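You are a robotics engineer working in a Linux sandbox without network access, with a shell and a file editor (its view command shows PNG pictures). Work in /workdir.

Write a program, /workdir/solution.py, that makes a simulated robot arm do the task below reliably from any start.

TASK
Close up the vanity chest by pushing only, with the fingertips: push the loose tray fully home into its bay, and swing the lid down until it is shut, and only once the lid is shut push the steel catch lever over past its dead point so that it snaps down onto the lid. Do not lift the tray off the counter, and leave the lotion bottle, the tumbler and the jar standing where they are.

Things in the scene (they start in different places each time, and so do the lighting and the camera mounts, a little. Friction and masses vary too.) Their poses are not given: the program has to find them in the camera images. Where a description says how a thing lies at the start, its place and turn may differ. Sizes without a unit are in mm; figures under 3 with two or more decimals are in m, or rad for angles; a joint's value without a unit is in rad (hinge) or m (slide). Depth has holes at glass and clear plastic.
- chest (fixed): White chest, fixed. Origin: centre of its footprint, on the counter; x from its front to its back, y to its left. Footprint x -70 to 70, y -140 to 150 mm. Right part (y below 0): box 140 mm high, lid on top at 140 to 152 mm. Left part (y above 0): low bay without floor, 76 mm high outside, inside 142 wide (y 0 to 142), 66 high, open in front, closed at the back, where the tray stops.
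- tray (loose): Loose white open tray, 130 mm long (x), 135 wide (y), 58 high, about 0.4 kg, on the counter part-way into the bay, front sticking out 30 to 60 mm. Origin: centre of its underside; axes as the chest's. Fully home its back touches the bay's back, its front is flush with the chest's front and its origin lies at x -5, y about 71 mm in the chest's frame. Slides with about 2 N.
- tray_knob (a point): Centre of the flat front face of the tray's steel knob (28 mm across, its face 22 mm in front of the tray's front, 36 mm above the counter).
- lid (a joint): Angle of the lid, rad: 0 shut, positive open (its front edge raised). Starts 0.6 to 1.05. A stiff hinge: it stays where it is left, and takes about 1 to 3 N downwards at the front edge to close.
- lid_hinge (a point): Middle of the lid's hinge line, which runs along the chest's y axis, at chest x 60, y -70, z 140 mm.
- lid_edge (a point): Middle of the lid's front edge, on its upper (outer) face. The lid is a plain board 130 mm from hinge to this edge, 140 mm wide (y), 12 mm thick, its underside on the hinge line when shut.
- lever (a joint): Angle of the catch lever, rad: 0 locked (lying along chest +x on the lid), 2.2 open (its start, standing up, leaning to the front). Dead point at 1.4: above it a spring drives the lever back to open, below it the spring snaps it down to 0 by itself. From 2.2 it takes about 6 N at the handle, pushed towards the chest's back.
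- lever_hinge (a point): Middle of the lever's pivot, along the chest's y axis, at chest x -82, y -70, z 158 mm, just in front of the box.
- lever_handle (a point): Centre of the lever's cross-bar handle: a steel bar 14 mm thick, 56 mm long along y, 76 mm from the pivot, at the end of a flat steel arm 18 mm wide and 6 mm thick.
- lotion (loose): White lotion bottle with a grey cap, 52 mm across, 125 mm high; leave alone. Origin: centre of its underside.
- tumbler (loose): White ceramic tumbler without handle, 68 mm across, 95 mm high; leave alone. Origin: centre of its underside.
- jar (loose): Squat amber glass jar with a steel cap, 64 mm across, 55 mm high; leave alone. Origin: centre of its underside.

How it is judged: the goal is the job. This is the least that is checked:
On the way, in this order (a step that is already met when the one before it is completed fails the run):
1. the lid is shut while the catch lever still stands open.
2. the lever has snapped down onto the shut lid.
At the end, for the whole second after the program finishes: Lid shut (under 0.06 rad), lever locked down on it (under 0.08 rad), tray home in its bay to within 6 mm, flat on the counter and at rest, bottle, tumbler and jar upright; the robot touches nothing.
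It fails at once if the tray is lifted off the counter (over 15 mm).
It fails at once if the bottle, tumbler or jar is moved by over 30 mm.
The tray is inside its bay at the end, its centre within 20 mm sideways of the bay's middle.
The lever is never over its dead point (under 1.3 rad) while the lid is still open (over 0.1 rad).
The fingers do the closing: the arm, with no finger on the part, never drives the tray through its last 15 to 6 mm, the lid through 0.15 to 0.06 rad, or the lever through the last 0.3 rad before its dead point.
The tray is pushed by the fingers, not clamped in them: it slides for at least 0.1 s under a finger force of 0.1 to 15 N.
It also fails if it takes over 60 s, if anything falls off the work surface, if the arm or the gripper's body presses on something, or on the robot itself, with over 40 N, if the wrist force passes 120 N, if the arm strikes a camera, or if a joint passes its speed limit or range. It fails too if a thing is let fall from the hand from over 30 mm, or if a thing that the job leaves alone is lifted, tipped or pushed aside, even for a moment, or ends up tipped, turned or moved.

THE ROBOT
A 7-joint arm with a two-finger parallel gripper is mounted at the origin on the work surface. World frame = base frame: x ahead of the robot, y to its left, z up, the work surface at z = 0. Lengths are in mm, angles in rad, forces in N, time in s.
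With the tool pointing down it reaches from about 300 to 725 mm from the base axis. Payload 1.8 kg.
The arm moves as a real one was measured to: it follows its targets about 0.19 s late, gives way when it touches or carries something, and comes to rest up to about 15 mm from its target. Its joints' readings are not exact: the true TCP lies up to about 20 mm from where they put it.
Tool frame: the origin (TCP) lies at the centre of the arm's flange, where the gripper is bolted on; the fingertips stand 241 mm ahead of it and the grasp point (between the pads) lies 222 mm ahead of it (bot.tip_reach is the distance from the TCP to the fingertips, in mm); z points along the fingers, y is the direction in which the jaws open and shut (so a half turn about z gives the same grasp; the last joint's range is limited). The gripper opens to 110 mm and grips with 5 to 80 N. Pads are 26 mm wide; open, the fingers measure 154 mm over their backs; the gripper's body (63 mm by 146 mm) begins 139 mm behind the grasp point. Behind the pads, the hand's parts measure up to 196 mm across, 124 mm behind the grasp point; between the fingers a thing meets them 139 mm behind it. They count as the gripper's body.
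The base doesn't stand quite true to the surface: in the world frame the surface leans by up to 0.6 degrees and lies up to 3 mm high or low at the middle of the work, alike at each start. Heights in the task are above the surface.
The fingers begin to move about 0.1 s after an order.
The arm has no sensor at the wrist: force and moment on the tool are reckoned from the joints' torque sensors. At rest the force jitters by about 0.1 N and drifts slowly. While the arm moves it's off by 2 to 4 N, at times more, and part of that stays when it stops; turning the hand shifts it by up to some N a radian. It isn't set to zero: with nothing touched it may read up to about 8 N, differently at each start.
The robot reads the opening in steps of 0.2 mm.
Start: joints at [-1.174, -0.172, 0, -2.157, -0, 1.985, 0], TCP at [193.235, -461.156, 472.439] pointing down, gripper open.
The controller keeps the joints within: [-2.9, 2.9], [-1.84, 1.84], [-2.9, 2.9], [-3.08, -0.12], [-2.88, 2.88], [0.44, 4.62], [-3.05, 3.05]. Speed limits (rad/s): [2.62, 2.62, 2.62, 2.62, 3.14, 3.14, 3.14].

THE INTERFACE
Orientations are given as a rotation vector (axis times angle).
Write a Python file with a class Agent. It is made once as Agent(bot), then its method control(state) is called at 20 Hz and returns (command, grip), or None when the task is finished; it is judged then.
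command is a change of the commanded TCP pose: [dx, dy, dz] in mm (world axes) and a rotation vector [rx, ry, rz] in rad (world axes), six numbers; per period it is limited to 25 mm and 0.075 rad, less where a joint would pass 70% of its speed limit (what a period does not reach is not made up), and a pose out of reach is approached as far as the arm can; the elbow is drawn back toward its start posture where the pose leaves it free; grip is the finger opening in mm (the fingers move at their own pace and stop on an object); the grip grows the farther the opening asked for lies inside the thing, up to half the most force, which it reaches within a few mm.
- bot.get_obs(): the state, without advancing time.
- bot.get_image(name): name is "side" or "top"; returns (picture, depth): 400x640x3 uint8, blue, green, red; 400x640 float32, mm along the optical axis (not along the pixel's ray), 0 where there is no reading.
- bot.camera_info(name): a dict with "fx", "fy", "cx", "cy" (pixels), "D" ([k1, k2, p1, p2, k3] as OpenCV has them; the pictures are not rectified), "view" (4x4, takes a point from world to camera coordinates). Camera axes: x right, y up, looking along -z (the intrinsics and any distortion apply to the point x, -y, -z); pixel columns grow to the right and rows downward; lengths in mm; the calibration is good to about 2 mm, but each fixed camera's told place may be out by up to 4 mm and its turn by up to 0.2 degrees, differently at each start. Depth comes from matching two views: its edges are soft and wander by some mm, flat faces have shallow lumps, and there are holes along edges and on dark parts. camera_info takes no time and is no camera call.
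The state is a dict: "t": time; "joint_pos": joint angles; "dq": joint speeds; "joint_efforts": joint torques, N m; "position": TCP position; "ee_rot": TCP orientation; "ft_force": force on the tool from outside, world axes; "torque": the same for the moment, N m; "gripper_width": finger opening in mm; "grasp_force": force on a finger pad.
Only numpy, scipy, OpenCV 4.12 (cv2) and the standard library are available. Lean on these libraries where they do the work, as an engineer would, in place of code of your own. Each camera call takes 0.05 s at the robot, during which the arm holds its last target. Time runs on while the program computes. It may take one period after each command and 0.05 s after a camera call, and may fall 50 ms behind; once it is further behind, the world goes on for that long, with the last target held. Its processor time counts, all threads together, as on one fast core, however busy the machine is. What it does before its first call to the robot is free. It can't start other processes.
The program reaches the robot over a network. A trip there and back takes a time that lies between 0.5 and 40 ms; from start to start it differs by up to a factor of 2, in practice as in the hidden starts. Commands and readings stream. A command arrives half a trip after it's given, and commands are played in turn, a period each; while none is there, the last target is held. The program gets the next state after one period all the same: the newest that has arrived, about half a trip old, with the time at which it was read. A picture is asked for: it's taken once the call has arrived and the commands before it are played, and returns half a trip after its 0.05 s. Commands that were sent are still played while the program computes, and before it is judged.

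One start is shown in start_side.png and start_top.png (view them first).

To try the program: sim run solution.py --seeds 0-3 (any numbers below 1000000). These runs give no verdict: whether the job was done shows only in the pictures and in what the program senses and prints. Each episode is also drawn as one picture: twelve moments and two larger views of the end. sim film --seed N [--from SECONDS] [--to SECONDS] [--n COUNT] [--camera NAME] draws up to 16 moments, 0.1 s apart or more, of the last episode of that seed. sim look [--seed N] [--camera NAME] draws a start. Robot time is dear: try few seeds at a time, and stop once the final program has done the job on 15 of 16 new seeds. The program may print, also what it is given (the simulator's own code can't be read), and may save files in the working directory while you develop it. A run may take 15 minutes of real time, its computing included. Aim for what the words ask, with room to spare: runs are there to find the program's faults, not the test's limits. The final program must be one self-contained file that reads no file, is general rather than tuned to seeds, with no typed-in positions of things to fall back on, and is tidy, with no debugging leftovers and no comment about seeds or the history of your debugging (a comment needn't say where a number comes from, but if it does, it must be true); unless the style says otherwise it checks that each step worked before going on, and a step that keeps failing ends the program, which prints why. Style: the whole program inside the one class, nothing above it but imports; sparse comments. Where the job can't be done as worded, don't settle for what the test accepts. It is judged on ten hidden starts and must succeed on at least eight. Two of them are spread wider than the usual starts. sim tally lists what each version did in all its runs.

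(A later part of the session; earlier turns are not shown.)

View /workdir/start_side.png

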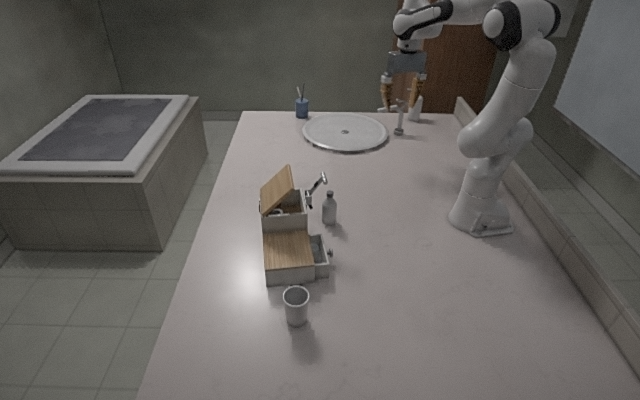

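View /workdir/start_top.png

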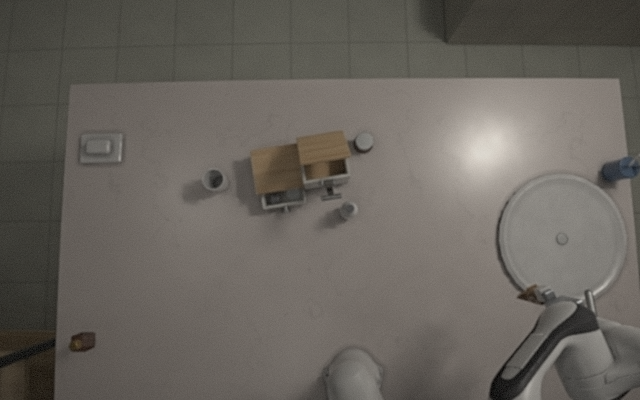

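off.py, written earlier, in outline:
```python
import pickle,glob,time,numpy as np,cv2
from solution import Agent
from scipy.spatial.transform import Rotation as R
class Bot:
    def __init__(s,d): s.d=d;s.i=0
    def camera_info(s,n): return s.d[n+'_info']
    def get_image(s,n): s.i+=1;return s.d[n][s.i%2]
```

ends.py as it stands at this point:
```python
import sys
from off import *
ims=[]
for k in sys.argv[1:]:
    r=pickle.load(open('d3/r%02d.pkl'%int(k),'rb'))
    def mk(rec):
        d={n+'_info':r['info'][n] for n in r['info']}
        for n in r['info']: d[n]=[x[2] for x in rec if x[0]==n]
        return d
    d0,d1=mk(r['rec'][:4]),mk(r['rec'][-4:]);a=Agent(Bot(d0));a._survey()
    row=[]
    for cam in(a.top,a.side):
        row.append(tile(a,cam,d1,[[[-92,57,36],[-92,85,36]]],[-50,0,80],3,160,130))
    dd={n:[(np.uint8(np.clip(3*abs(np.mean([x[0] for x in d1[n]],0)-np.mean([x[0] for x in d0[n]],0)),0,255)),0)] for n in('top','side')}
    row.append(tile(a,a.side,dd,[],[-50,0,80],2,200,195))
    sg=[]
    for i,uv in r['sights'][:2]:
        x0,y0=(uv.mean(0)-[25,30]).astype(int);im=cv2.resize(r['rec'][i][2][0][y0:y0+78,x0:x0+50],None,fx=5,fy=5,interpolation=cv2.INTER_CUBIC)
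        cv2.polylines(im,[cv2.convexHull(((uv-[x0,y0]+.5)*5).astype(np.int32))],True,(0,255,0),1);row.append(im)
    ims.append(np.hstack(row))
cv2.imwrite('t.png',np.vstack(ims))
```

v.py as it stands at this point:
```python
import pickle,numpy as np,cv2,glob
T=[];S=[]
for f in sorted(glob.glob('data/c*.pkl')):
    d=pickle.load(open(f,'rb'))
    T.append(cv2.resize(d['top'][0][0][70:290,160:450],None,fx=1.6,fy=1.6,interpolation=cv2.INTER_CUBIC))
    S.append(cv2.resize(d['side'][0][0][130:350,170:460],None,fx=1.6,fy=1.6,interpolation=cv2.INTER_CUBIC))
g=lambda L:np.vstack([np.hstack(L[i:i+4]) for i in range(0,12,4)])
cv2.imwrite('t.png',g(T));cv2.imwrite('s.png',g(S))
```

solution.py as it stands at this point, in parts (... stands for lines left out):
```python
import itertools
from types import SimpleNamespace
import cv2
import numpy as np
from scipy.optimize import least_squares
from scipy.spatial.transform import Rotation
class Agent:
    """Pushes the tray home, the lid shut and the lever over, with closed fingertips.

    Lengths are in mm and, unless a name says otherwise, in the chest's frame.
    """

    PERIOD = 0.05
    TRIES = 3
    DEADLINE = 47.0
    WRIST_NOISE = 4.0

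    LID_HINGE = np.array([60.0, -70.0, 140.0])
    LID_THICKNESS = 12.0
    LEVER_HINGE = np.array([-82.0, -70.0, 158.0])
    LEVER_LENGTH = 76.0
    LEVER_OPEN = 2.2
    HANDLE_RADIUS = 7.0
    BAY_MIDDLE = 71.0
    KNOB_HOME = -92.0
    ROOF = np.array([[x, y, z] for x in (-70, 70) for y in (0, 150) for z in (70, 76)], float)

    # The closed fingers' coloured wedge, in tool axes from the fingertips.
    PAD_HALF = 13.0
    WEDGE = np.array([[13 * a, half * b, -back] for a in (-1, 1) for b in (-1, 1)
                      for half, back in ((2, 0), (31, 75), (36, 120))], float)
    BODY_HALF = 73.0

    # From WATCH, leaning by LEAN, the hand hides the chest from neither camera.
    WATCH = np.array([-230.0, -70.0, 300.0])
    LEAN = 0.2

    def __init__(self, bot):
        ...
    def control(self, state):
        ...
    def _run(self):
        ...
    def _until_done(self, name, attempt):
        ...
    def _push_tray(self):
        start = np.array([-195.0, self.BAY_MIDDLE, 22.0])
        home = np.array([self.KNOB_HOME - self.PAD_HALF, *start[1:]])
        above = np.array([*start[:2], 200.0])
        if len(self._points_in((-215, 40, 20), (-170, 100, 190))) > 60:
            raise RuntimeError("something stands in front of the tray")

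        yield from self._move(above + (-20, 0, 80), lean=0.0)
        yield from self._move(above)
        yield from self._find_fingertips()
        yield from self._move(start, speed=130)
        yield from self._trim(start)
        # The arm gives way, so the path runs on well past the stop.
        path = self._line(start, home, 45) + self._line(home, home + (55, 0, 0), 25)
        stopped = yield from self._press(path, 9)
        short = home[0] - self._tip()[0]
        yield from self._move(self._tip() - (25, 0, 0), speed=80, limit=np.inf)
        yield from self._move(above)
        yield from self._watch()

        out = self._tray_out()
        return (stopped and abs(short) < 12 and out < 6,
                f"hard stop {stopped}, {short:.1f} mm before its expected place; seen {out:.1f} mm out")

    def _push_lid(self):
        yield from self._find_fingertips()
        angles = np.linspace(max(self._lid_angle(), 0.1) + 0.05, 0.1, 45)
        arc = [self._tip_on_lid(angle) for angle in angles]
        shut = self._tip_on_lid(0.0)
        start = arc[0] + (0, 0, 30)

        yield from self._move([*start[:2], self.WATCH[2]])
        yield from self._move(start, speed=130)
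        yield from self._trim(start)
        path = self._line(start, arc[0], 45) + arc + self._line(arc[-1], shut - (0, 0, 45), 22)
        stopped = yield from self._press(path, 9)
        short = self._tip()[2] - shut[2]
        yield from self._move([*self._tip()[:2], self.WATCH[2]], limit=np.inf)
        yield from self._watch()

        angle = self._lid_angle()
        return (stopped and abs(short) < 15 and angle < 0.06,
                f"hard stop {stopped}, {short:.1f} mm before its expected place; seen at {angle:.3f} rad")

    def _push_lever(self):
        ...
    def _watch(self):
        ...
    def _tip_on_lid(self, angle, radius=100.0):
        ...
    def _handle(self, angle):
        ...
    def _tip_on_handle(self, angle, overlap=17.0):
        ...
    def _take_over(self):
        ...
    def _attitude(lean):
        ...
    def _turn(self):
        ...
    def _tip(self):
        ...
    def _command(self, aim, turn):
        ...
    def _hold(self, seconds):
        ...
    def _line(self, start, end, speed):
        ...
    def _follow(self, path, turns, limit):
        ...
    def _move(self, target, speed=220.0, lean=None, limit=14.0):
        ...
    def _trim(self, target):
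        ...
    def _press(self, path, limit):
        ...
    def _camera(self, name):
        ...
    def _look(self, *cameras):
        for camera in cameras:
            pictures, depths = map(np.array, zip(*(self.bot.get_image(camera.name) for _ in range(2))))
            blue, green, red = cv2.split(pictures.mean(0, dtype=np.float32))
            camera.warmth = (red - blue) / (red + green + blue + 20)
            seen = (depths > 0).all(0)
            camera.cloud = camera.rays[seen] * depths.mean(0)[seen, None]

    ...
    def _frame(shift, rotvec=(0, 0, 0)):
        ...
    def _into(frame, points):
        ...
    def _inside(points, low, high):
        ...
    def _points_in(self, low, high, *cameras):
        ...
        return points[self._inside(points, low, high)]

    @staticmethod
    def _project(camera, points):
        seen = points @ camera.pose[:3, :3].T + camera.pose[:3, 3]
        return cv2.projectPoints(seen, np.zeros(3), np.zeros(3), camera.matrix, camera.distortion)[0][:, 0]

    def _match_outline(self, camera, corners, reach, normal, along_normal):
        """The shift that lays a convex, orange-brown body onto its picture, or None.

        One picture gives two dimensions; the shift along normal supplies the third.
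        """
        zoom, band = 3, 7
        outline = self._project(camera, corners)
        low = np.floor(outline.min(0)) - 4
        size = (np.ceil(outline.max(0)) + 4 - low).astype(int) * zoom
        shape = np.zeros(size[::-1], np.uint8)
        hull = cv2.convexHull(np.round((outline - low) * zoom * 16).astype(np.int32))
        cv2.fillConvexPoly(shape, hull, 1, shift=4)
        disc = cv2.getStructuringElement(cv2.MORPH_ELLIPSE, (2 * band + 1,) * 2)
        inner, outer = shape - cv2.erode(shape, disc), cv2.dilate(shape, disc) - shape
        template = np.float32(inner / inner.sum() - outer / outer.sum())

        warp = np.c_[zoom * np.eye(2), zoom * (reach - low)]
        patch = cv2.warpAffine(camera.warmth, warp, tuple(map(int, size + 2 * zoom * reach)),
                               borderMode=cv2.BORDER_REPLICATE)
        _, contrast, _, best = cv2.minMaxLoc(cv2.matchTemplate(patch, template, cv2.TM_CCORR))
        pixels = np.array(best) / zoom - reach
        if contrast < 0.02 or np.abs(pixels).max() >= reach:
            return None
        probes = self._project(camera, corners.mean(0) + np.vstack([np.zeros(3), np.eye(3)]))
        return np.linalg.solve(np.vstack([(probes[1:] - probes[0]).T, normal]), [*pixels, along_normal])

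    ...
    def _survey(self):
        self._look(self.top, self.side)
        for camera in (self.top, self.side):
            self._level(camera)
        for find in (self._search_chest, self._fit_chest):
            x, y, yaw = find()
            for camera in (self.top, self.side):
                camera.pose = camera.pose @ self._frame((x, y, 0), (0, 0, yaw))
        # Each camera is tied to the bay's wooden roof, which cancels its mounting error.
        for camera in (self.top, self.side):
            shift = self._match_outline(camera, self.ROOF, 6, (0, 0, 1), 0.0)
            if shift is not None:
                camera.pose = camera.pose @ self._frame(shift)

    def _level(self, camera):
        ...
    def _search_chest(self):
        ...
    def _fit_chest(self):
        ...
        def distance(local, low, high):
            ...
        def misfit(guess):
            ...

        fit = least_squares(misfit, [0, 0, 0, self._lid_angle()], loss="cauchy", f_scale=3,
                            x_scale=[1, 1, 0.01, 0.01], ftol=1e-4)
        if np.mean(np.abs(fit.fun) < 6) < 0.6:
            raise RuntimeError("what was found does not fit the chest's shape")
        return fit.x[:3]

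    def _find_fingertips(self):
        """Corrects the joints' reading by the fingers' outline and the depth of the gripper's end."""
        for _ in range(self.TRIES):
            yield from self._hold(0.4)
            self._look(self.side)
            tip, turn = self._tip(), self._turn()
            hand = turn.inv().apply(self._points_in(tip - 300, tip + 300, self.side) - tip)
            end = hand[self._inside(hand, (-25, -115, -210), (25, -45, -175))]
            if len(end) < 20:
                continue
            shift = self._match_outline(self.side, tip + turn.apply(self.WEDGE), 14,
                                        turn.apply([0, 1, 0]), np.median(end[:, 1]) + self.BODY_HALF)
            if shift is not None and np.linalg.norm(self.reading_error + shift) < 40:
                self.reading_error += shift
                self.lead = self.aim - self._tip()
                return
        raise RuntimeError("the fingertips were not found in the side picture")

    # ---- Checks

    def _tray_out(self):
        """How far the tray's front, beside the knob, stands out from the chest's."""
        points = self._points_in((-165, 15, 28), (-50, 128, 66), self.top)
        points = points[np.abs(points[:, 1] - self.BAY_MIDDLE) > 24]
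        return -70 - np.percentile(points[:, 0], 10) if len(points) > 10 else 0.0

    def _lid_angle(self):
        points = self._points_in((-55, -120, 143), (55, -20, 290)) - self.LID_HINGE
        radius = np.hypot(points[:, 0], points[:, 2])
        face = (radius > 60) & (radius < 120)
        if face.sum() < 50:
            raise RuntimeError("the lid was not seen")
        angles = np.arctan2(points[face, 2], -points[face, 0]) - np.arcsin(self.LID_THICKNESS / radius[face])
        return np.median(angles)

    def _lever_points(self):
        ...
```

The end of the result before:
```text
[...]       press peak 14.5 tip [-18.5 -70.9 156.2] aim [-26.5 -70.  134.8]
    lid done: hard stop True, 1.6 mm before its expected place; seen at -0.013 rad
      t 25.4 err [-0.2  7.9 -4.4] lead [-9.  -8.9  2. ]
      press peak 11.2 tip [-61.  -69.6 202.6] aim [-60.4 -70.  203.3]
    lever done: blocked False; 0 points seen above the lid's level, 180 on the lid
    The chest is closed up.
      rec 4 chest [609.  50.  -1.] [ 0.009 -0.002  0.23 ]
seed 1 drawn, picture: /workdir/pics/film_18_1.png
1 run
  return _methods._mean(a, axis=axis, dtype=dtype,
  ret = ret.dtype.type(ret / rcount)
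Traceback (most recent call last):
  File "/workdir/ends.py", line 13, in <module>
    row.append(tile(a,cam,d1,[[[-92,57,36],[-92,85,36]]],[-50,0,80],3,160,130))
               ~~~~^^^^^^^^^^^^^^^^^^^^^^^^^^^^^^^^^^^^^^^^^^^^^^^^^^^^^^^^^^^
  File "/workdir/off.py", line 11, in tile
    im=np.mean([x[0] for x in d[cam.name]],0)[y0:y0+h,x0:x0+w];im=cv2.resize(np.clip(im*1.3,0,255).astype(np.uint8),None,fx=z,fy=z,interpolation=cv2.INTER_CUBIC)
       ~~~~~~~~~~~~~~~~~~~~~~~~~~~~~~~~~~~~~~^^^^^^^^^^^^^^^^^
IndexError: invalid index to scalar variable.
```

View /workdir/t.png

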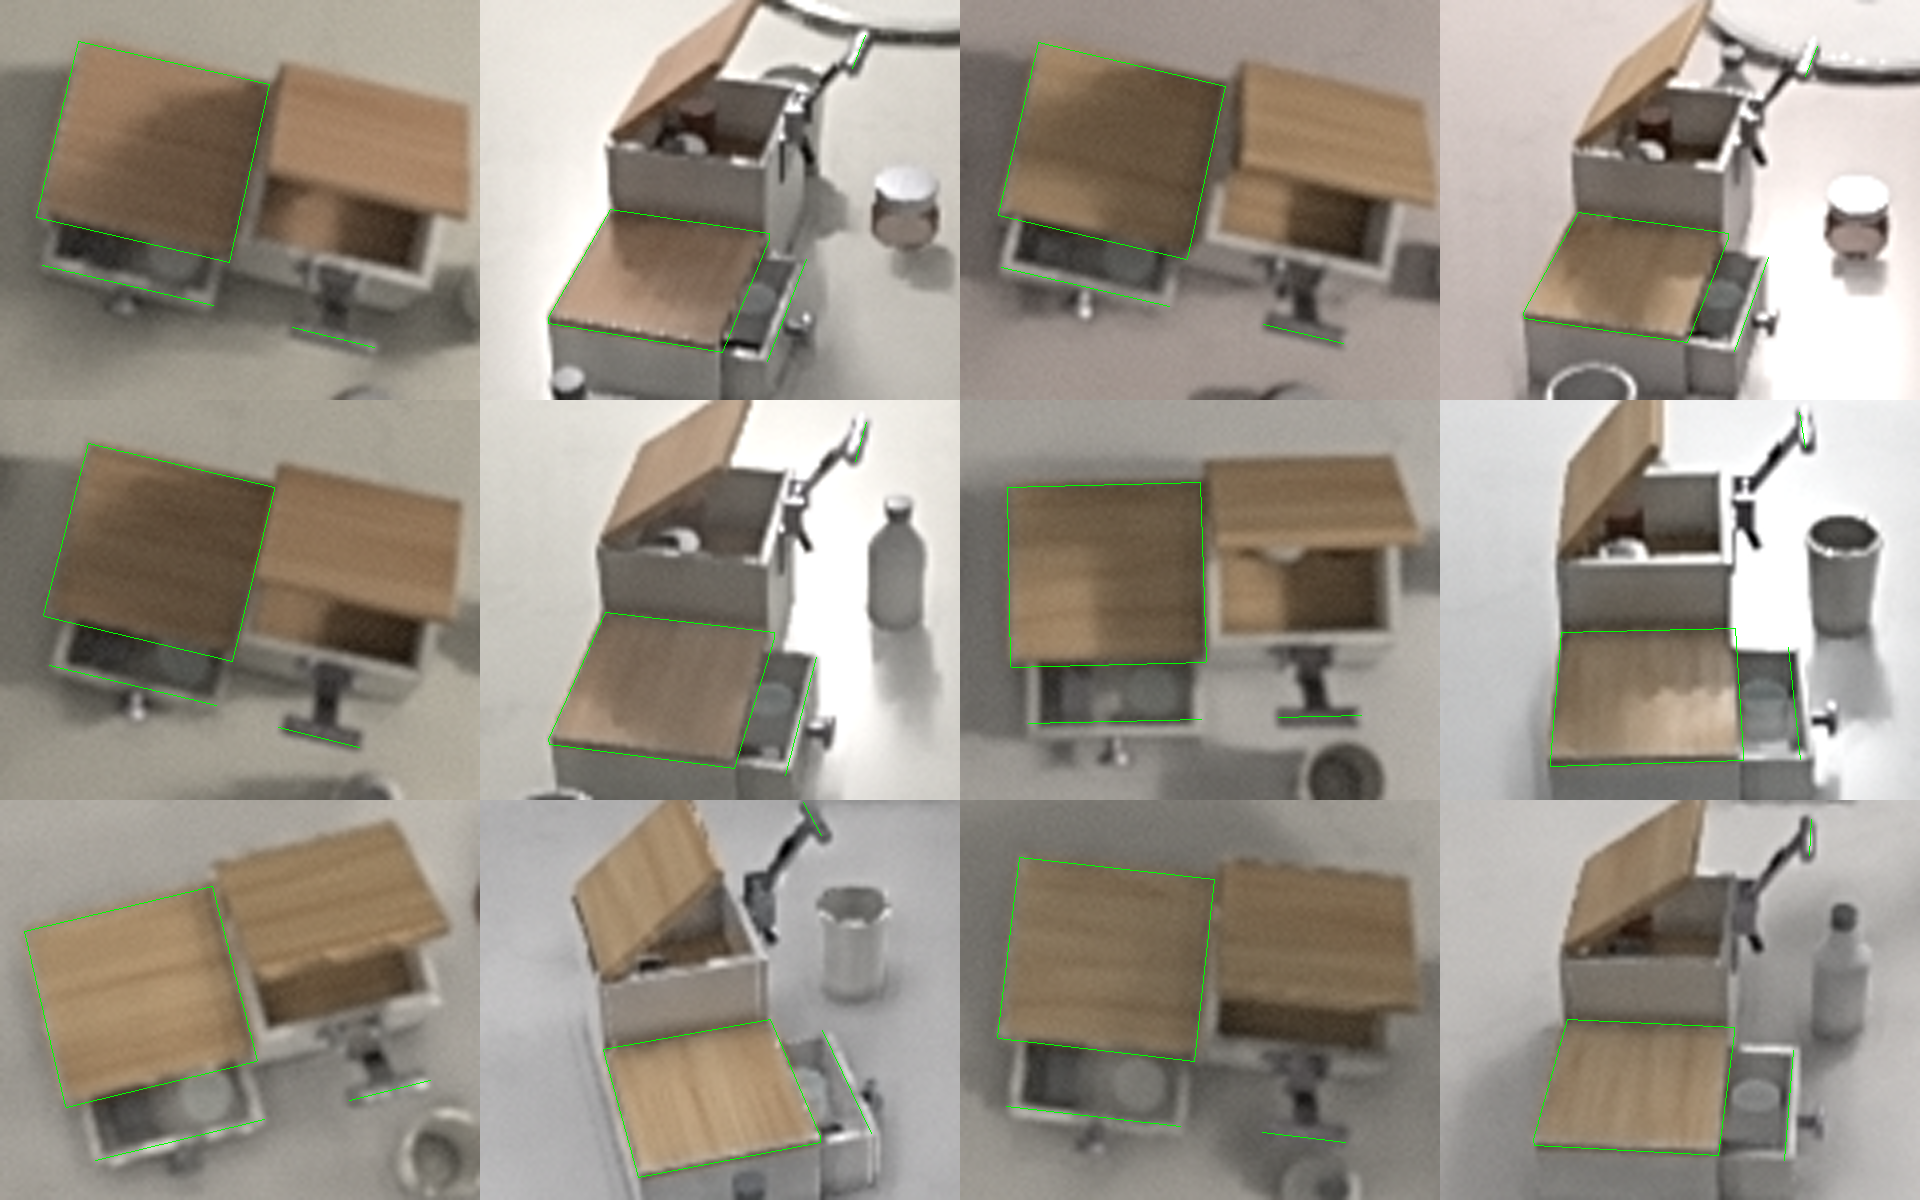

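```bash
cd /workdir; cat > dg.py <<'E'
from off import *
r=pickle.load(open('d3/r01.pkl','rb'))
def mk(rec):
    d={n+'_info':r['info'][n] for n in r['info']}
    for n in r['info']: d[n]=[x[2] for x in rec if x[0]==n]
    return d
a=Agent(Bot(mk(r['rec'][:4])));a._survey();a.state=r['rec'][4][1];a._take_over();a.bot.d=mk(r['rec'][4:6]);a._look(a.side)
tip,turn=a._tip(),a._turn();print(tip,a.state['joint_pos'])
hand=turn.inv().apply(a._points_in(tip-300,tip+300,a.side)-tip);end=hand[a._inside(hand,(-25,-115,-210),(25,-45,-175))];print(len(end),np.median(end,0))
print(a._match_outline(a.side,tip+turn.apply(a.WEDGE),14,turn.apply([0,1,0]),0),a._match_outline(a.side,tip+turn.apply(a.WEDGE),24,turn.apply([0,1,0]),0))
t=tile(a,a.side,a.bot.d,[tip+turn.apply(a.WEDGE)],tip+[0,0,100],5,120,160)
w=tile(a,a.side,{'side':[(np.dstack([a.side.warmth*600]*3),)]},[],tip+[0,0,100],5,120,160)
dp=tile(a,a.side,{'side':[(np.dstack([(a.bot.d['side'][0][1]-600)/3]*3),)]},[],tip+[0,0,100],5,120,160)
cv2.imwrite('s.png',np.hstack([t,w,dp]))
E
python3 dg.py; python3 ends.py 2 3 4
```

View /workdir/s.png

View /workdir/t.png

```text
[-197.6828968    70.51824019  197.84404315] [ 0.21686239 -0.05388825  0.43302138 -2.09720854  0.05721638  2.04020809
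  0.76350858]
242 [  -5.30549184  -78.00258054 -193.66564357]
None None
```

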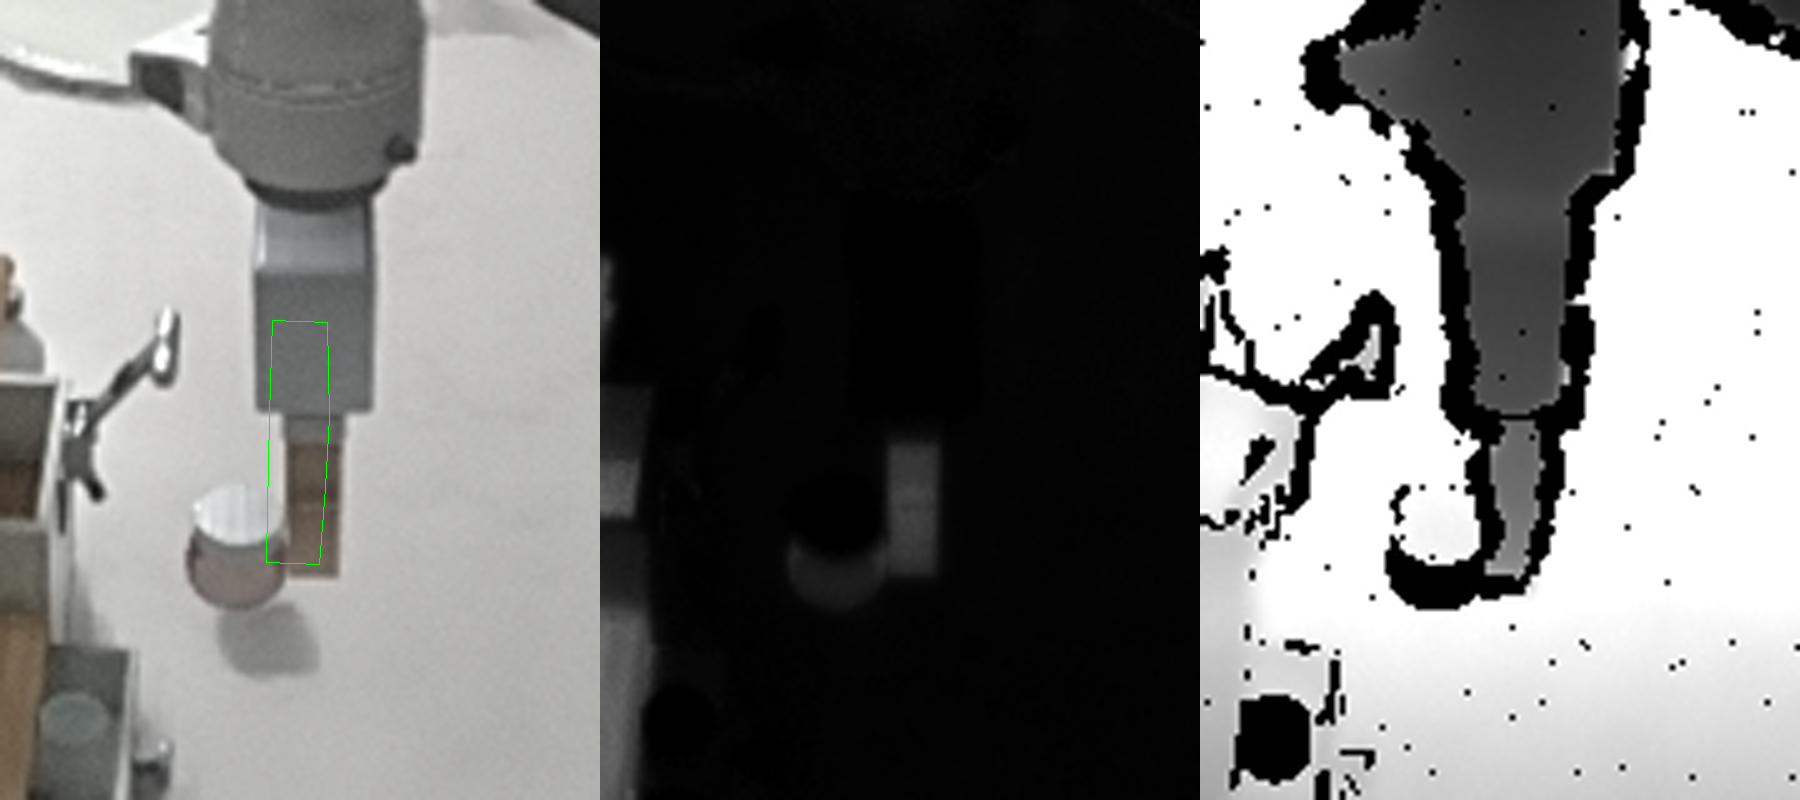

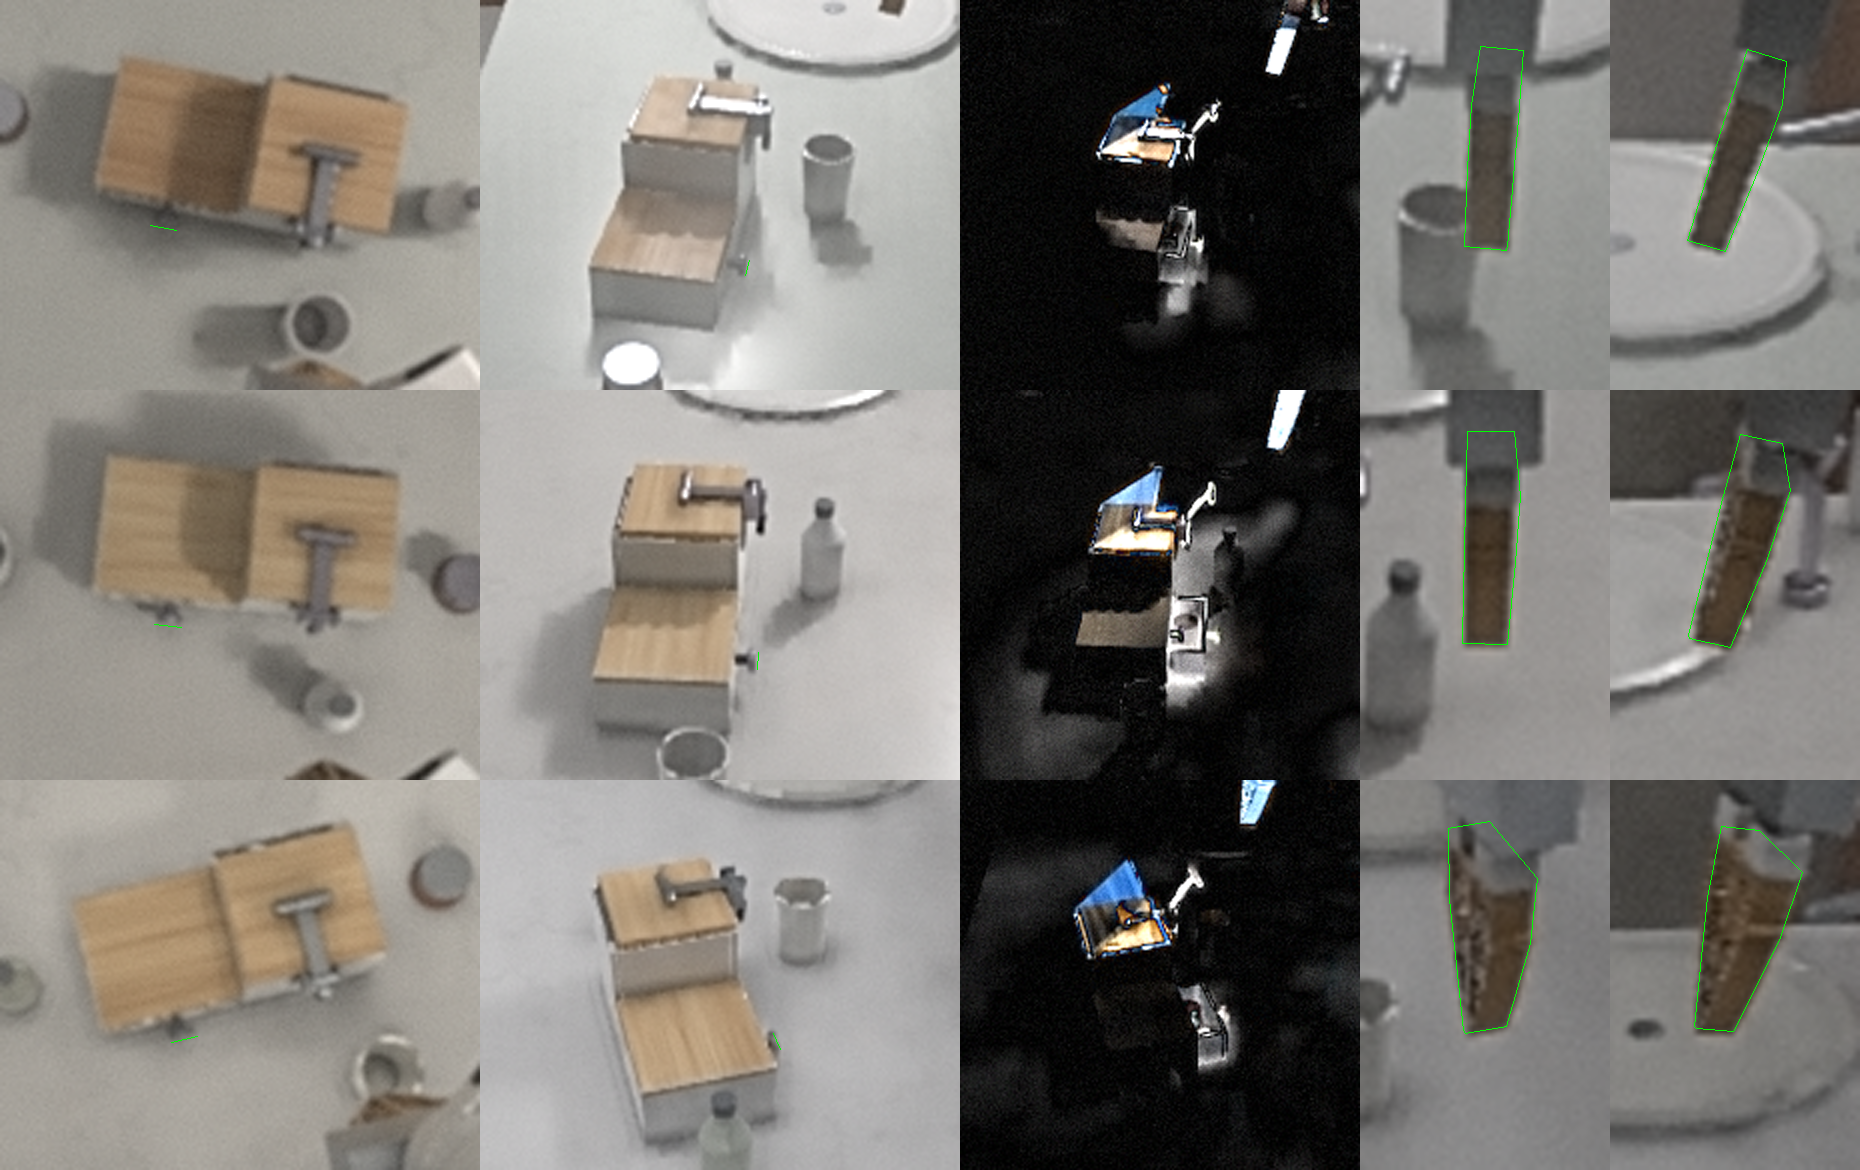

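```bash
cd /workdir; python3 - <<'E'
s=open('solution.py').read()
def rep(a,b):
    global s
    assert s.count(a)==1,a
    s=s.replace(a,b)
rep("((2, 0), (31, 75), (36, 120))]","((2, 0), (31, 75), (35, 110))]")
rep("The closed fingers' coloured wedge,","The wedge of the closed fingers,")
rep("stopped and abs(short) < 12 and out < 6","stopped and short < 8 and out < 6")
rep("stopped and abs(short) < 15 and angle","stopped and short < 12 and angle")
rep("""            camera.warmth = (red - blue) / (red + green + blue + 20)
""","""            camera.brightness = red + green + blue + 20
            camera.warmth = (red - blue) / camera.brightness
""")
rep('''    def _match_outline(self, camera, corners, reach, normal, along_normal):
        """The shift that lays a convex, orange-brown body onto its picture, or None.

        One picture gives two dimensions; the shift along normal supplies the third.
        """
''','''    def _match_outline(self, camera, evidence, corners, reach, normal, along_normal, first_row=0):
        """The shift that lays a convex body onto a bright patch of evidence, or None.

        The picture gives two dimensions, within reach pixels; the shift along normal is the third.
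        The outline above first_row is ignored.
        """
''')
rep("""        template = np.float32(inner""","""        hidden = max(0, int((first_row - low[1]) * zoom))
        inner[:hidden] = outer[:hidden] = 0
        template = np.float32(inner""")
rep("cv2.warpAffine(camera.warmth,","cv2.warpAffine(evidence,")
rep("contrast < 0.02 or","contrast < 0.15 or")
rep("self._match_outline(camera, self.ROOF, 6,","self._match_outline(camera, 8 * camera.warmth, self.ROOF, 7,")
rep("""        for camera in (self.top, self.side):
            self._level(camera)
""","""        self.backdrop = self.side.warmth, self.side.brightness
        for camera in (self.top, self.side):
            self._level(camera)
""")
a=s.index("    def _find_fingertips");b=s.index("    # ---- Checks")
s=s[:a]+'''    def _find_fingertips(self):
        """Corrects the joints' reading by sight, trying other spots if the view is poor."""
        for step in ((0, 0, 0), (-25, 0, 30), (0, 50, 0)):
            if any(step):
                yield from self._move(self.aim - self.lead + step)
            yield from self._hold(0.4)
            self._look(self.side)
            shift = self._fingertip_shift()
            if shift is not None and np.linalg.norm(self.reading_error + shift) < 40:
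                self.reading_error += shift
                self.lead = self.aim - self._tip()
                return
        raise RuntimeError("the fingertips were not found in the side picture")

    def _fingertip_shift(self):
        """From the fingers' outline against the empty scene and the depth of the gripper's end face."""
        tip, turn = self._tip(), self._turn()
        hand = turn.inv().apply(self._points_in(tip - 300, tip + 300, self.side) - tip)
        end_face = hand[self._inside(hand, (-25, -115, -210), (25, -45, -175))]
        if len(end_face) < 20:
            return None
        warmth, brightness = self.backdrop
        change = (np.minimum(np.abs(self.side.warmth - warmth) / 0.12, 1)
                  + np.minimum(np.abs(np.log(self.side.brightness / brightness)), 0.7))
        wedge = tip + turn.apply(self.WEDGE)
        roots = self._project(self.side, wedge[self.WEDGE[:, 2] == self.WEDGE[:, 2].min()])
        return self._match_outline(self.side, change, wedge, 15, turn.apply([0, 1, 0]),
                                   np.median(end_face[:, 1]) + self.BODY_HALF, roots[:, 1].max())

'''+s[b:]
open('solution.py','w').write(s)
E
cat > sg.py <<'E'
from off import *
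import sys
mm=cv2.minMaxLoc;last=[]
def spy(x): r=mm(x);last.append(r[1]);return r
cv2.minMaxLoc=spy
ims=[]
for f in sorted(glob.glob('d3/r*.pkl'))[int(sys.argv[1]):]:
    r=pickle.load(open(f,'rb'))
    def mk(rec):
        d={n+'_info':r['info'][n] for n in r['info']}
        for n in r['info']: d[n]=[x[2] for x in rec if x[0]==n]
        return d
    a=Agent(Bot(mk(r['rec'][:4])));a._survey();print(f,'roof',np.round(last[-2:],2));a.state=r['rec'][4][1];a._take_over()
    for i in [x[0] for x in r['sights']] or [5]:
        a.bot.d=mk(r['rec'][i-1:i+1]);a.state=r['rec'][i][1];a._look(a.side);a.reading_error[:]=0;sh=a._fingertip_shift();print('   ',sh.round(1),round(last[-1],2));a.reading_error+=sh
        ims.append(tile(a,a.side,a.bot.d,[a._tip()+a._turn().apply(a.WEDGE)],a._tip()+[0,0,50],5,50,70))
ims=ims[:21]
while len(ims)%7: ims.append(ims[0]*0)
cv2.imwrite('s.png',np.vstack([np.hstack(ims[i:i+7]) for i in range(0,len(ims),7)]))
for f in sorted(glob.glob('data/c*.pkl')):
    a=Agent(Bot(pickle.load(open(f,'rb'))));a._survey();print(np.round(last[-2:],2),end=' ')
E
python3 sg.py 0
```

View /workdir/s.png

```text
d3/r00.pkl roof [0.35 0.29]
    [-6.9  5.5 -1.1] 0.93
    [-4.4  5.  -1. ] 1.06
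    [-4.6  4.4 -2.4] 1.05
d3/r01.pkl roof [0.3  0.37]
    [-8.   4.9 -1.5] 0.7
d3/r02.pkl roof [0.36 0.18]
    [-6.3 10.1 -5. ] 0.7
    [-4.2  8.  -6.4] 0.71
    [-4.3 10.3 -6.4] 0.72
d3/r03.pkl roof [0.27 0.28]
    [-6.6  6.4 -2.4] 0.94
    [-4.   4.  -3.5] 1.01
    [-3.2  4.4 -5.5] 1.08
d3/r04.pkl roof [0.35 0.34]
    [-2.9  9.2 -2.1] 0.96
    [-0.6  8.  -4.6] 0.95
    [-0.6  7.9 -4.6] 0.98
[0.3  0.34] [0.35 0.36] [0.33 0.25] [0.35 0.29] [0.35 0.34] [0.26 0.28] [0.28 0.33] [0.3  0.37] [0.31 0.19] [0.33 0.28] [0.33 0.27] [0.35 0.18]
```

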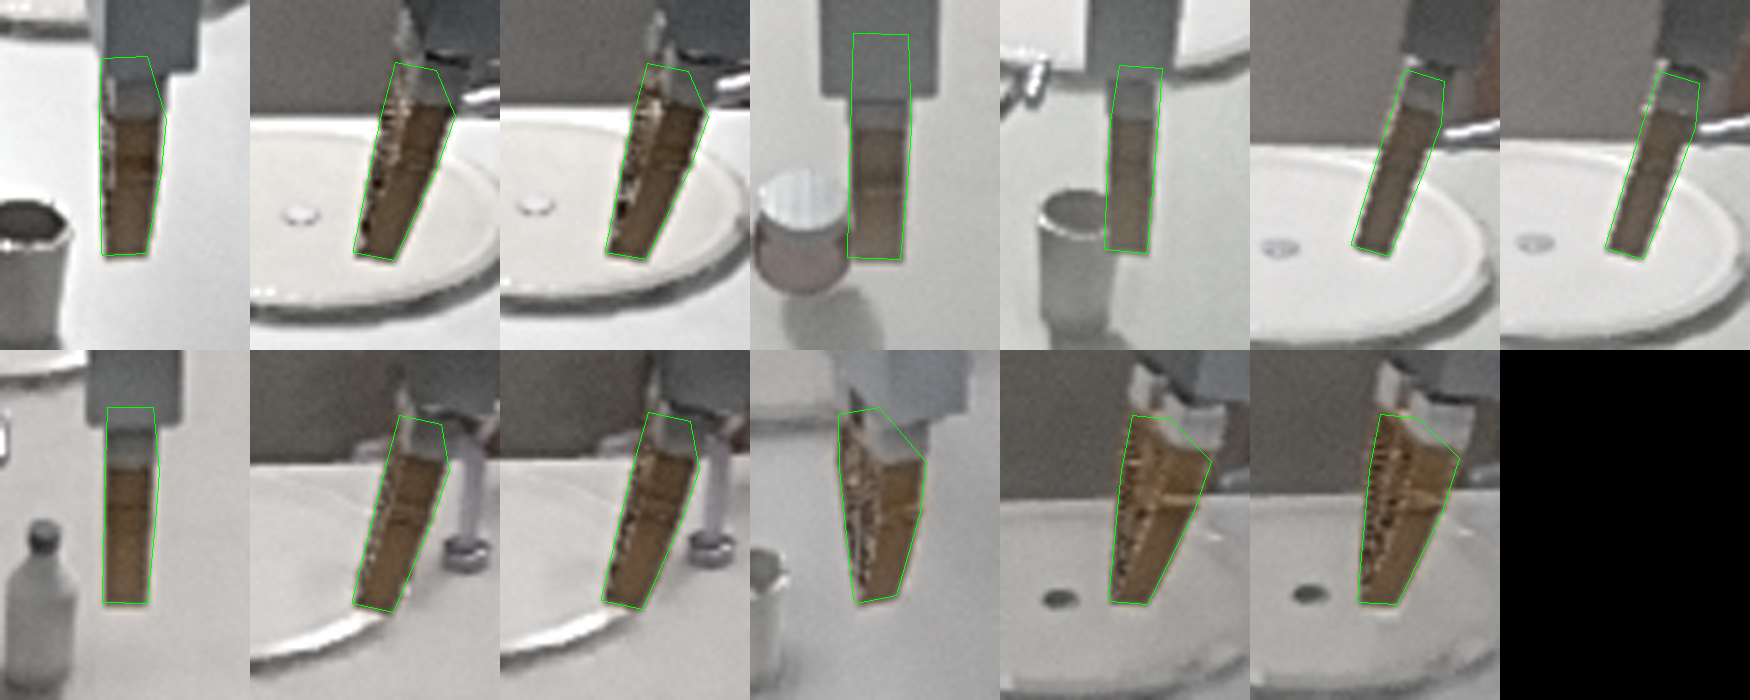

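```bash
cd /workdir; python3 - <<'E'
s=open('solution.py').read()
def rep(a,b):
    global s
    assert s.count(a)==1,a
    s=s.replace(a,b)
rep("""        change = (np.minimum(np.abs(self.side.warmth - warmth) / 0.12, 1)
                  + np.minimum(np.abs(np.log(self.side.brightness / brightness)), 0.7))
""","""        change = (np.clip((self.side.warmth - warmth) / 0.12, 0, 1)
                  + np.clip(np.log(brightness / self.side.brightness), 0, 0.7))
""")
rep("From the fingers' outline against the empty scene and the depth of the gripper's end face.","From the depth of the gripper's end face and the fingers' outline, warmer and darker than the backdrop.")
rep("contrast < 0.15","contrast < 0.25");rep("8 * camera.warmth","20 * camera.warmth")
open('solution.py','w').write(s)
E
python3 sg.py 0; cat solution.py hook.py > dev.py; cat >> dev.py <<'E'
    cut=0
    def _follow(self,path,turns,limit):
        if limit==9:
            self.cut+=1
            if self.cut==1: path=[p for p in path if p[0]<-111];path+=path[-1:]*6
            if self.cut==3: path=[p for p in path if p[2]>162];path+=path[-1:]*6
        return (yield from super()._follow(path,turns,limit))
E
sim run dev.py --seeds 7
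```

```text
d3/r00.pkl roof [0.88 0.73]
    [-6.9  5.5 -1.1] 0.96
    [-4.4  5.  -1. ] 1.07
    [-4.6  4.4 -2.4] 1.06
d3/r01.pkl roof [0.76 0.92]
    [-8.1  4.9 -2.5] 0.75
d3/r02.pkl roof [0.89 0.46]
    [-6.3 10.1 -5. ] 0.72
    [-4.3  8.  -7.5] 0.73
    [-4.3 10.3 -6.4] 0.74
d3/r03.pkl roof [0.67 0.7 ]
    [-6.6  6.4 -2.4] 1.01
    [-4.   4.  -3.5] 1.03
    [-3.2  4.4 -5.5] 1.11
d3/r04.pkl roof [0.87 0.85]
    [-2.9  9.2 -2.1] 0.98
    [-0.6  8.  -4.6] 0.96
    [-0.6  7.9 -4.6] 1.0
[0.76 0.84] [0.87 0.9 ] [0.82 0.62] [0.88 0.73] [0.87 0.86] [0.66 0.7 ] [0.7  0.81] [0.75 0.93] [0.78 0.47] [0.83 0.7 ] [0.82 0.67] [0.88 0.46] seed 7: ran (50.71 s, 0.15 s of it while the program computed)
  peaks (forces smoothed over 0.04 s; joint_speed as a share of its limit): {'wrist_N': 13.87, 'joint_speed': 0.34}
  printed:
      t 5.4 err [-8.   4.9 -1.5] lead [10.7 -4.5  3.9]
      press peak 4.1 tip [-109.    71.8   20.8] aim [-111.8   71.    22. ]
    tray not done: hard stop False, 4.0 mm before its expected place; seen 2.5 mm out
      t 16.4 err [-7.1  4.4  0.1] lead [ 5.9 -1.   2.5]
      press peak 11.4 tip [-99.1  69.7  20.6] aim [-70.  71.  22.]
    tray done: hard stop True, -5.9 mm before its expected place; seen -1.8 mm out
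      t 27.5 err [-6.4  5.4 -1.3] lead [  5.9 -13.   -0.2]
      press peak 5.0 tip [-20.  -64.7 165.9] aim [-25.6 -70.  162.3]
    lid not done: hard stop False, 11.3 mm before its expected place; seen at 0.073 rad
      t 38.0 err [-6.5  5.5 -2.1] lead [-2.8 -6.3 -0.2]
      press peak 14.4 tip [-23.5 -67.4 155.2] aim [-26.4 -70.  135.9]
    lid done: hard stop True, 0.6 mm before its expected place; seen at -0.008 rad
    Stopped: no time is left for the lever.
      rec 5 chest [601. 235.   2.] [ 0.012 -0.002 -0.148]
seed 7 drawn, picture: /workdir/pics/film_19_7.png
1 run
```

```bash
cd /workdir; sed -i 's/DEADLINE = 47.0/DEADLINE = 49.0/; s/stopped and short < 8 and/stopped and short < 5 and/' solution.py; sed -n 1,215p solution.py; sim run solution.py --seeds 100-103
```

```text
import itertools
from types import SimpleNamespace

import cv2
import numpy as np
from scipy.optimize import least_squares
from scipy.spatial.transform import Rotation


class Agent:
    """Pushes the tray home, the lid shut and the lever over, with closed fingertips.

    Lengths are in mm and, unless a name says otherwise, in the chest's frame.
    """

    PERIOD = 0.05
    TRIES = 3
    DEADLINE = 49.0
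    WRIST_NOISE = 4.0

    LID_HINGE = np.array([60.0, -70.0, 140.0])
    LID_THICKNESS = 12.0
    LEVER_HINGE = np.array([-82.0, -70.0, 158.0])
    LEVER_LENGTH = 76.0
    LEVER_OPEN = 2.2
    HANDLE_RADIUS = 7.0
    BAY_MIDDLE = 71.0
    KNOB_HOME = -92.0
    ROOF = np.array([[x, y, z] for x in (-70, 70) for y in (0, 150) for z in (70, 76)], float)

    # The wedge of the closed fingers, in tool axes from the fingertips.
    PAD_HALF = 13.0
    WEDGE = np.array([[13 * a, half * b, -back] for a in (-1, 1) for b in (-1, 1)
                      for half, back in ((2, 0), (31, 75), (35, 110))], float)
    BODY_HALF = 73.0

    # From WATCH, leaning by LEAN, the hand hides the chest from neither camera.
    WATCH = np.array([-230.0, -70.0, 300.0])
    LEAN = 0.2

    def __init__(self, bot):
        self.bot = bot
        self.top, self.side = self._camera("top"), self._camera("side")
        self.state = None
        self.steps = self._run()

    def control(self, state):
        self.state = state
        return next(self.steps, None)

    # ---- The job

    def _run(self):
        try:
            self._survey()
            self._take_over()
            yield from self._until_done("tray", self._push_tray)
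            yield from self._until_done("lid", self._push_lid)
            yield from self._until_done("lever", self._push_lever)
            print("The chest is closed up.")
        except RuntimeError as reason:
            print(f"Stopped: {reason}.")

    def _until_done(self, name, attempt):
        for _ in range(self.TRIES):
            if self.state["t"] > self.DEADLINE:
                raise RuntimeError(f"no time is left for the {name}")
            done, finding = yield from attempt()
            print(f"{name} {'done' if done else 'not done'}: {finding}")
            if done:
                return
        raise RuntimeError(f"the {name} did not close in {self.TRIES} tries")

    def _push_tray(self):
        start = np.array([-195.0, self.BAY_MIDDLE, 22.0])
        home = np.array([self.KNOB_HOME - self.PAD_HALF, *start[1:]])
        above = np.array([*start[:2], 200.0])
        if len(self._points_in((-215, 40, 20), (-170, 100, 190))) > 60:
            raise RuntimeError("something stands in front of the tray")

        yield from self._move(above + (-20, 0, 80), lean=0.0)
        yield from self._move(above)
        yield from self._find_fingertips()
        yield from self._move(start, speed=130)
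        yield from self._trim(start)
        # The arm gives way, so the path runs on well past the stop.
        path = self._line(start, home, 45) + self._line(home, home + (55, 0, 0), 25)
        stopped = yield from self._press(path, 9)
        short = home[0] - self._tip()[0]
        yield from self._move(self._tip() - (25, 0, 0), speed=80, limit=np.inf)
        yield from self._move(above)
        yield from self._watch()

        out = self._tray_out()
        return (stopped and short < 5 and out < 6,
                f"hard stop {stopped}, {short:.1f} mm before its expected place; seen {out:.1f} mm out")

    def _push_lid(self):
        yield from self._find_fingertips()
        angles = np.linspace(max(self._lid_angle(), 0.1) + 0.05, 0.1, 45)
        arc = [self._tip_on_lid(angle) for angle in angles]
        shut = self._tip_on_lid(0.0)
        start = arc[0] + (0, 0, 30)

        yield from self._move([*start[:2], self.WATCH[2]])
        yield from self._move(start, speed=130)
        yield from self._trim(start)
        path = self._line(start, arc[0], 45) + arc + self._line(arc[-1], shut - (0, 0, 45), 22)
        stopped = yield from self._press(path, 9)
        short = self._tip()[2] - shut[2]
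        yield from self._move([*self._tip()[:2], self.WATCH[2]], limit=np.inf)
        yield from self._watch()

        angle = self._lid_angle()
        return (stopped and short < 12 and angle < 0.06,
                f"hard stop {stopped}, {short:.1f} mm before its expected place; seen at {angle:.3f} rad")

    def _push_lever(self):
        yield from self._find_fingertips()
        # Following the handle's arc keeps the fingers from rubbing along it.
        arc = [self._tip_on_handle(angle) for angle in np.linspace(self.LEVER_OPEN, 1.05, 40)]
        start = arc[0] - (25, 0, 0)

        yield from self._move(start, speed=130)
        yield from self._trim(start)
        blocked = yield from self._press(self._line(start, arc[0], 40) + arc, 22)
        yield from self._move(self._tip() + (-25, 0, 70), limit=np.inf)
        yield from self._watch()

        up, down = self._lever_points()
        return (down > 20 and up < 10,
                f"blocked {blocked}; {up} points seen above the lid's level, {down} on the lid")

    def _watch(self):
        yield from self._move(self.WATCH, lean=self.LEAN)
        yield from self._hold(0.3)
        self._look(self.top, self.side)

    def _tip_on_lid(self, angle, radius=100.0):
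        """Where the fingertips are when their near corner rests on the lid."""
        along = np.array([-np.cos(angle), 0, np.sin(angle)])
        normal = np.array([np.sin(angle), 0, np.cos(angle)])
        contact = self.LID_HINGE + radius * along + self.LID_THICKNESS * normal
        return contact + self._attitude(self.LEAN).apply([self.PAD_HALF, 0, 0])

    def _handle(self, angle):
        return self.LEVER_HINGE + self.LEVER_LENGTH * np.array([np.cos(angle), 0, np.sin(angle)])

    def _tip_on_handle(self, angle, overlap=17.0):
        """Where the fingertips are when their far side touches the handle."""
        offset = [-self.PAD_HALF - self.HANDLE_RADIUS, 0, overlap]
        return self._handle(angle) + self._attitude(self.LEAN).apply(offset)

    # ---- Motion

    def _take_over(self):
        self.chest_in_world = np.linalg.inv(self.side.world_pose) @ self.side.pose
        self.chest_turn = Rotation.from_matrix(self.chest_in_world[:3, :3])
        self.reading_error = np.zeros(3)  # true tip minus the joints' reading
        self.lead = np.zeros(3)           # commanded tip minus true tip, in free air
        self.aim, self.aim_turn = self._tip(), self._turn()

    @staticmethod
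    def _attitude(lean):
        """Fingers down, jaws along y, the tips ahead of the wrist by the angle lean."""
        return Rotation.from_euler("xy", [np.pi, -lean])

    def _turn(self):
        return self.chest_turn.inv() * Rotation.from_rotvec(self.state["ee_rot"])

    def _tip(self):
        flange = self._into(self.chest_in_world, self.state["position"])
        return flange + self._turn().apply([0, 0, self.bot.tip_reach]) + self.reading_error

    def _command(self, aim, turn):
        reach = [0, 0, self.bot.tip_reach]
        shift = aim - turn.apply(reach) - self.aim + self.aim_turn.apply(reach)
        spin = (turn * self.aim_turn.inv()).as_rotvec()
        self.aim, self.aim_turn = aim, turn
        return self.chest_turn.apply([shift, spin]).ravel(), 0.0

    def _hold(self, seconds):
        for _ in range(round(seconds / self.PERIOD)):
            yield self._command(self.aim, self.aim_turn)

    def _line(self, start, end, speed):
        count = max(1, round(np.linalg.norm(end - start) / speed / self.PERIOD))
        return list(np.linspace(start, end, count + 1)[1:])

    def _follow(self, path, turns, limit):
        """Plays one point a period; returns True if a force over limit cut that short."""
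        rest, over = self.state["ft_force"].copy(), 0
        for point, turn in zip(path, turns):
            yield self._command(point + self.lead, turn)
            wrist = np.linalg.norm(self.state["ft_force"] - rest) - self.WRIST_NOISE
            over = over + 1 if max(wrist, 2 * self.state["grasp_force"]) > limit else 0
            if over == 2:
                return True
        return False

    def _move(self, target, speed=220.0, lean=None, limit=14.0):
        start, start_turn = self.aim - self.lead, self.aim_turn
        way = target - start
        spin = np.zeros(3) if lean is None else (self._attitude(lean) * start_turn.inv()).as_rotvec()
        seconds = 0.25 + max(np.linalg.norm(way) / speed, np.linalg.norm(spin) / 0.7)
        shares = (1 - np.cos(np.linspace(0, np.pi, int(seconds / self.PERIOD) + 1)[1:])) / 2
        turns = [Rotation.from_rotvec(share * spin) * start_turn for share in shares]
        if (yield from self._follow(start + np.outer(shares, way), turns, limit)):
            yield from self._move(self._tip() - 25 * way / np.linalg.norm(way), speed=80, limit=np.inf)
            raise RuntimeError("the hand met something on its way")

    def _trim(self, target):
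        """Takes out the distance at which the arm comes to rest from its target."""
        for _ in range(3):
            yield from self._hold(0.4)
seed 100: ran (35.59 s, 0.17 s of it while the program computed)
  peaks (forces smoothed over 0.04 s; joint_speed as a share of its limit): {'wrist_N': 13.8, 'joint_speed': 0.35}
  printed:
    tray done: hard stop True, -6.2 mm before its expected place; seen -1.0 mm out
    lid done: hard stop True, 1.8 mm before its expected place; seen at -0.016 rad
    lever done: blocked False; 0 points seen above the lid's level, 147 on the lid
    The chest is closed up.
seed 101: ran (35.62 s, 0.15 s of it while the program computed)
  peaks (forces smoothed over 0.04 s; joint_speed as a share of its limit): {'wrist_N': 13.02, 'joint_speed': 0.35}
  printed:
    tray done: hard stop True, -5.2 mm before its expected place; seen -0.6 mm out
    lid done: hard stop True, 3.4 mm before its expected place; seen at -0.013 rad
    lever done: blocked False; 0 points seen above the lid's level, 193 on the lid
    The chest is closed up.
seed 102: ran (36.75 s, 0.05 s of it while the program computed)
  peaks (forces smoothed over 0.04 s; joint_speed as a share of its limit): {'wrist_N': 12.2, 'joint_speed': 0.35}
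  printed:
    tray done: hard stop True, -3.8 mm before its expected place; seen -0.9 mm out
    lid done: hard stop True, 3.9 mm before its expected place; seen at -0.011 rad
    lever done: blocked False; 0 points seen above the lid's level, 177 on the lid
    The chest is closed up.
seed 103: ran (34.92 s, 0.15 s of it while the program computed)
  peaks (forces smoothed over 0.04 s; joint_speed as a share of its limit): {'wrist_N': 12.96, 'joint_speed': 0.3}
  printed:
    tray done: hard stop True, -5.1 mm before its expected place; seen -0.7 mm out
    lid done: hard stop True, -0.2 mm before its expected place; seen at -0.007 rad
    lever done: blocked False; 0 points seen above the lid's level, 153 on the lid
    The chest is closed up.
seed 100 drawn, picture: /workdir/pics/film_23_100.png
seed 101 drawn, picture: /workdir/pics/film_23_101.png
seed 102 drawn, picture: /workdir/pics/film_23_102.png
seed 103 drawn, picture: /workdir/pics/film_23_103.png
4 run
```

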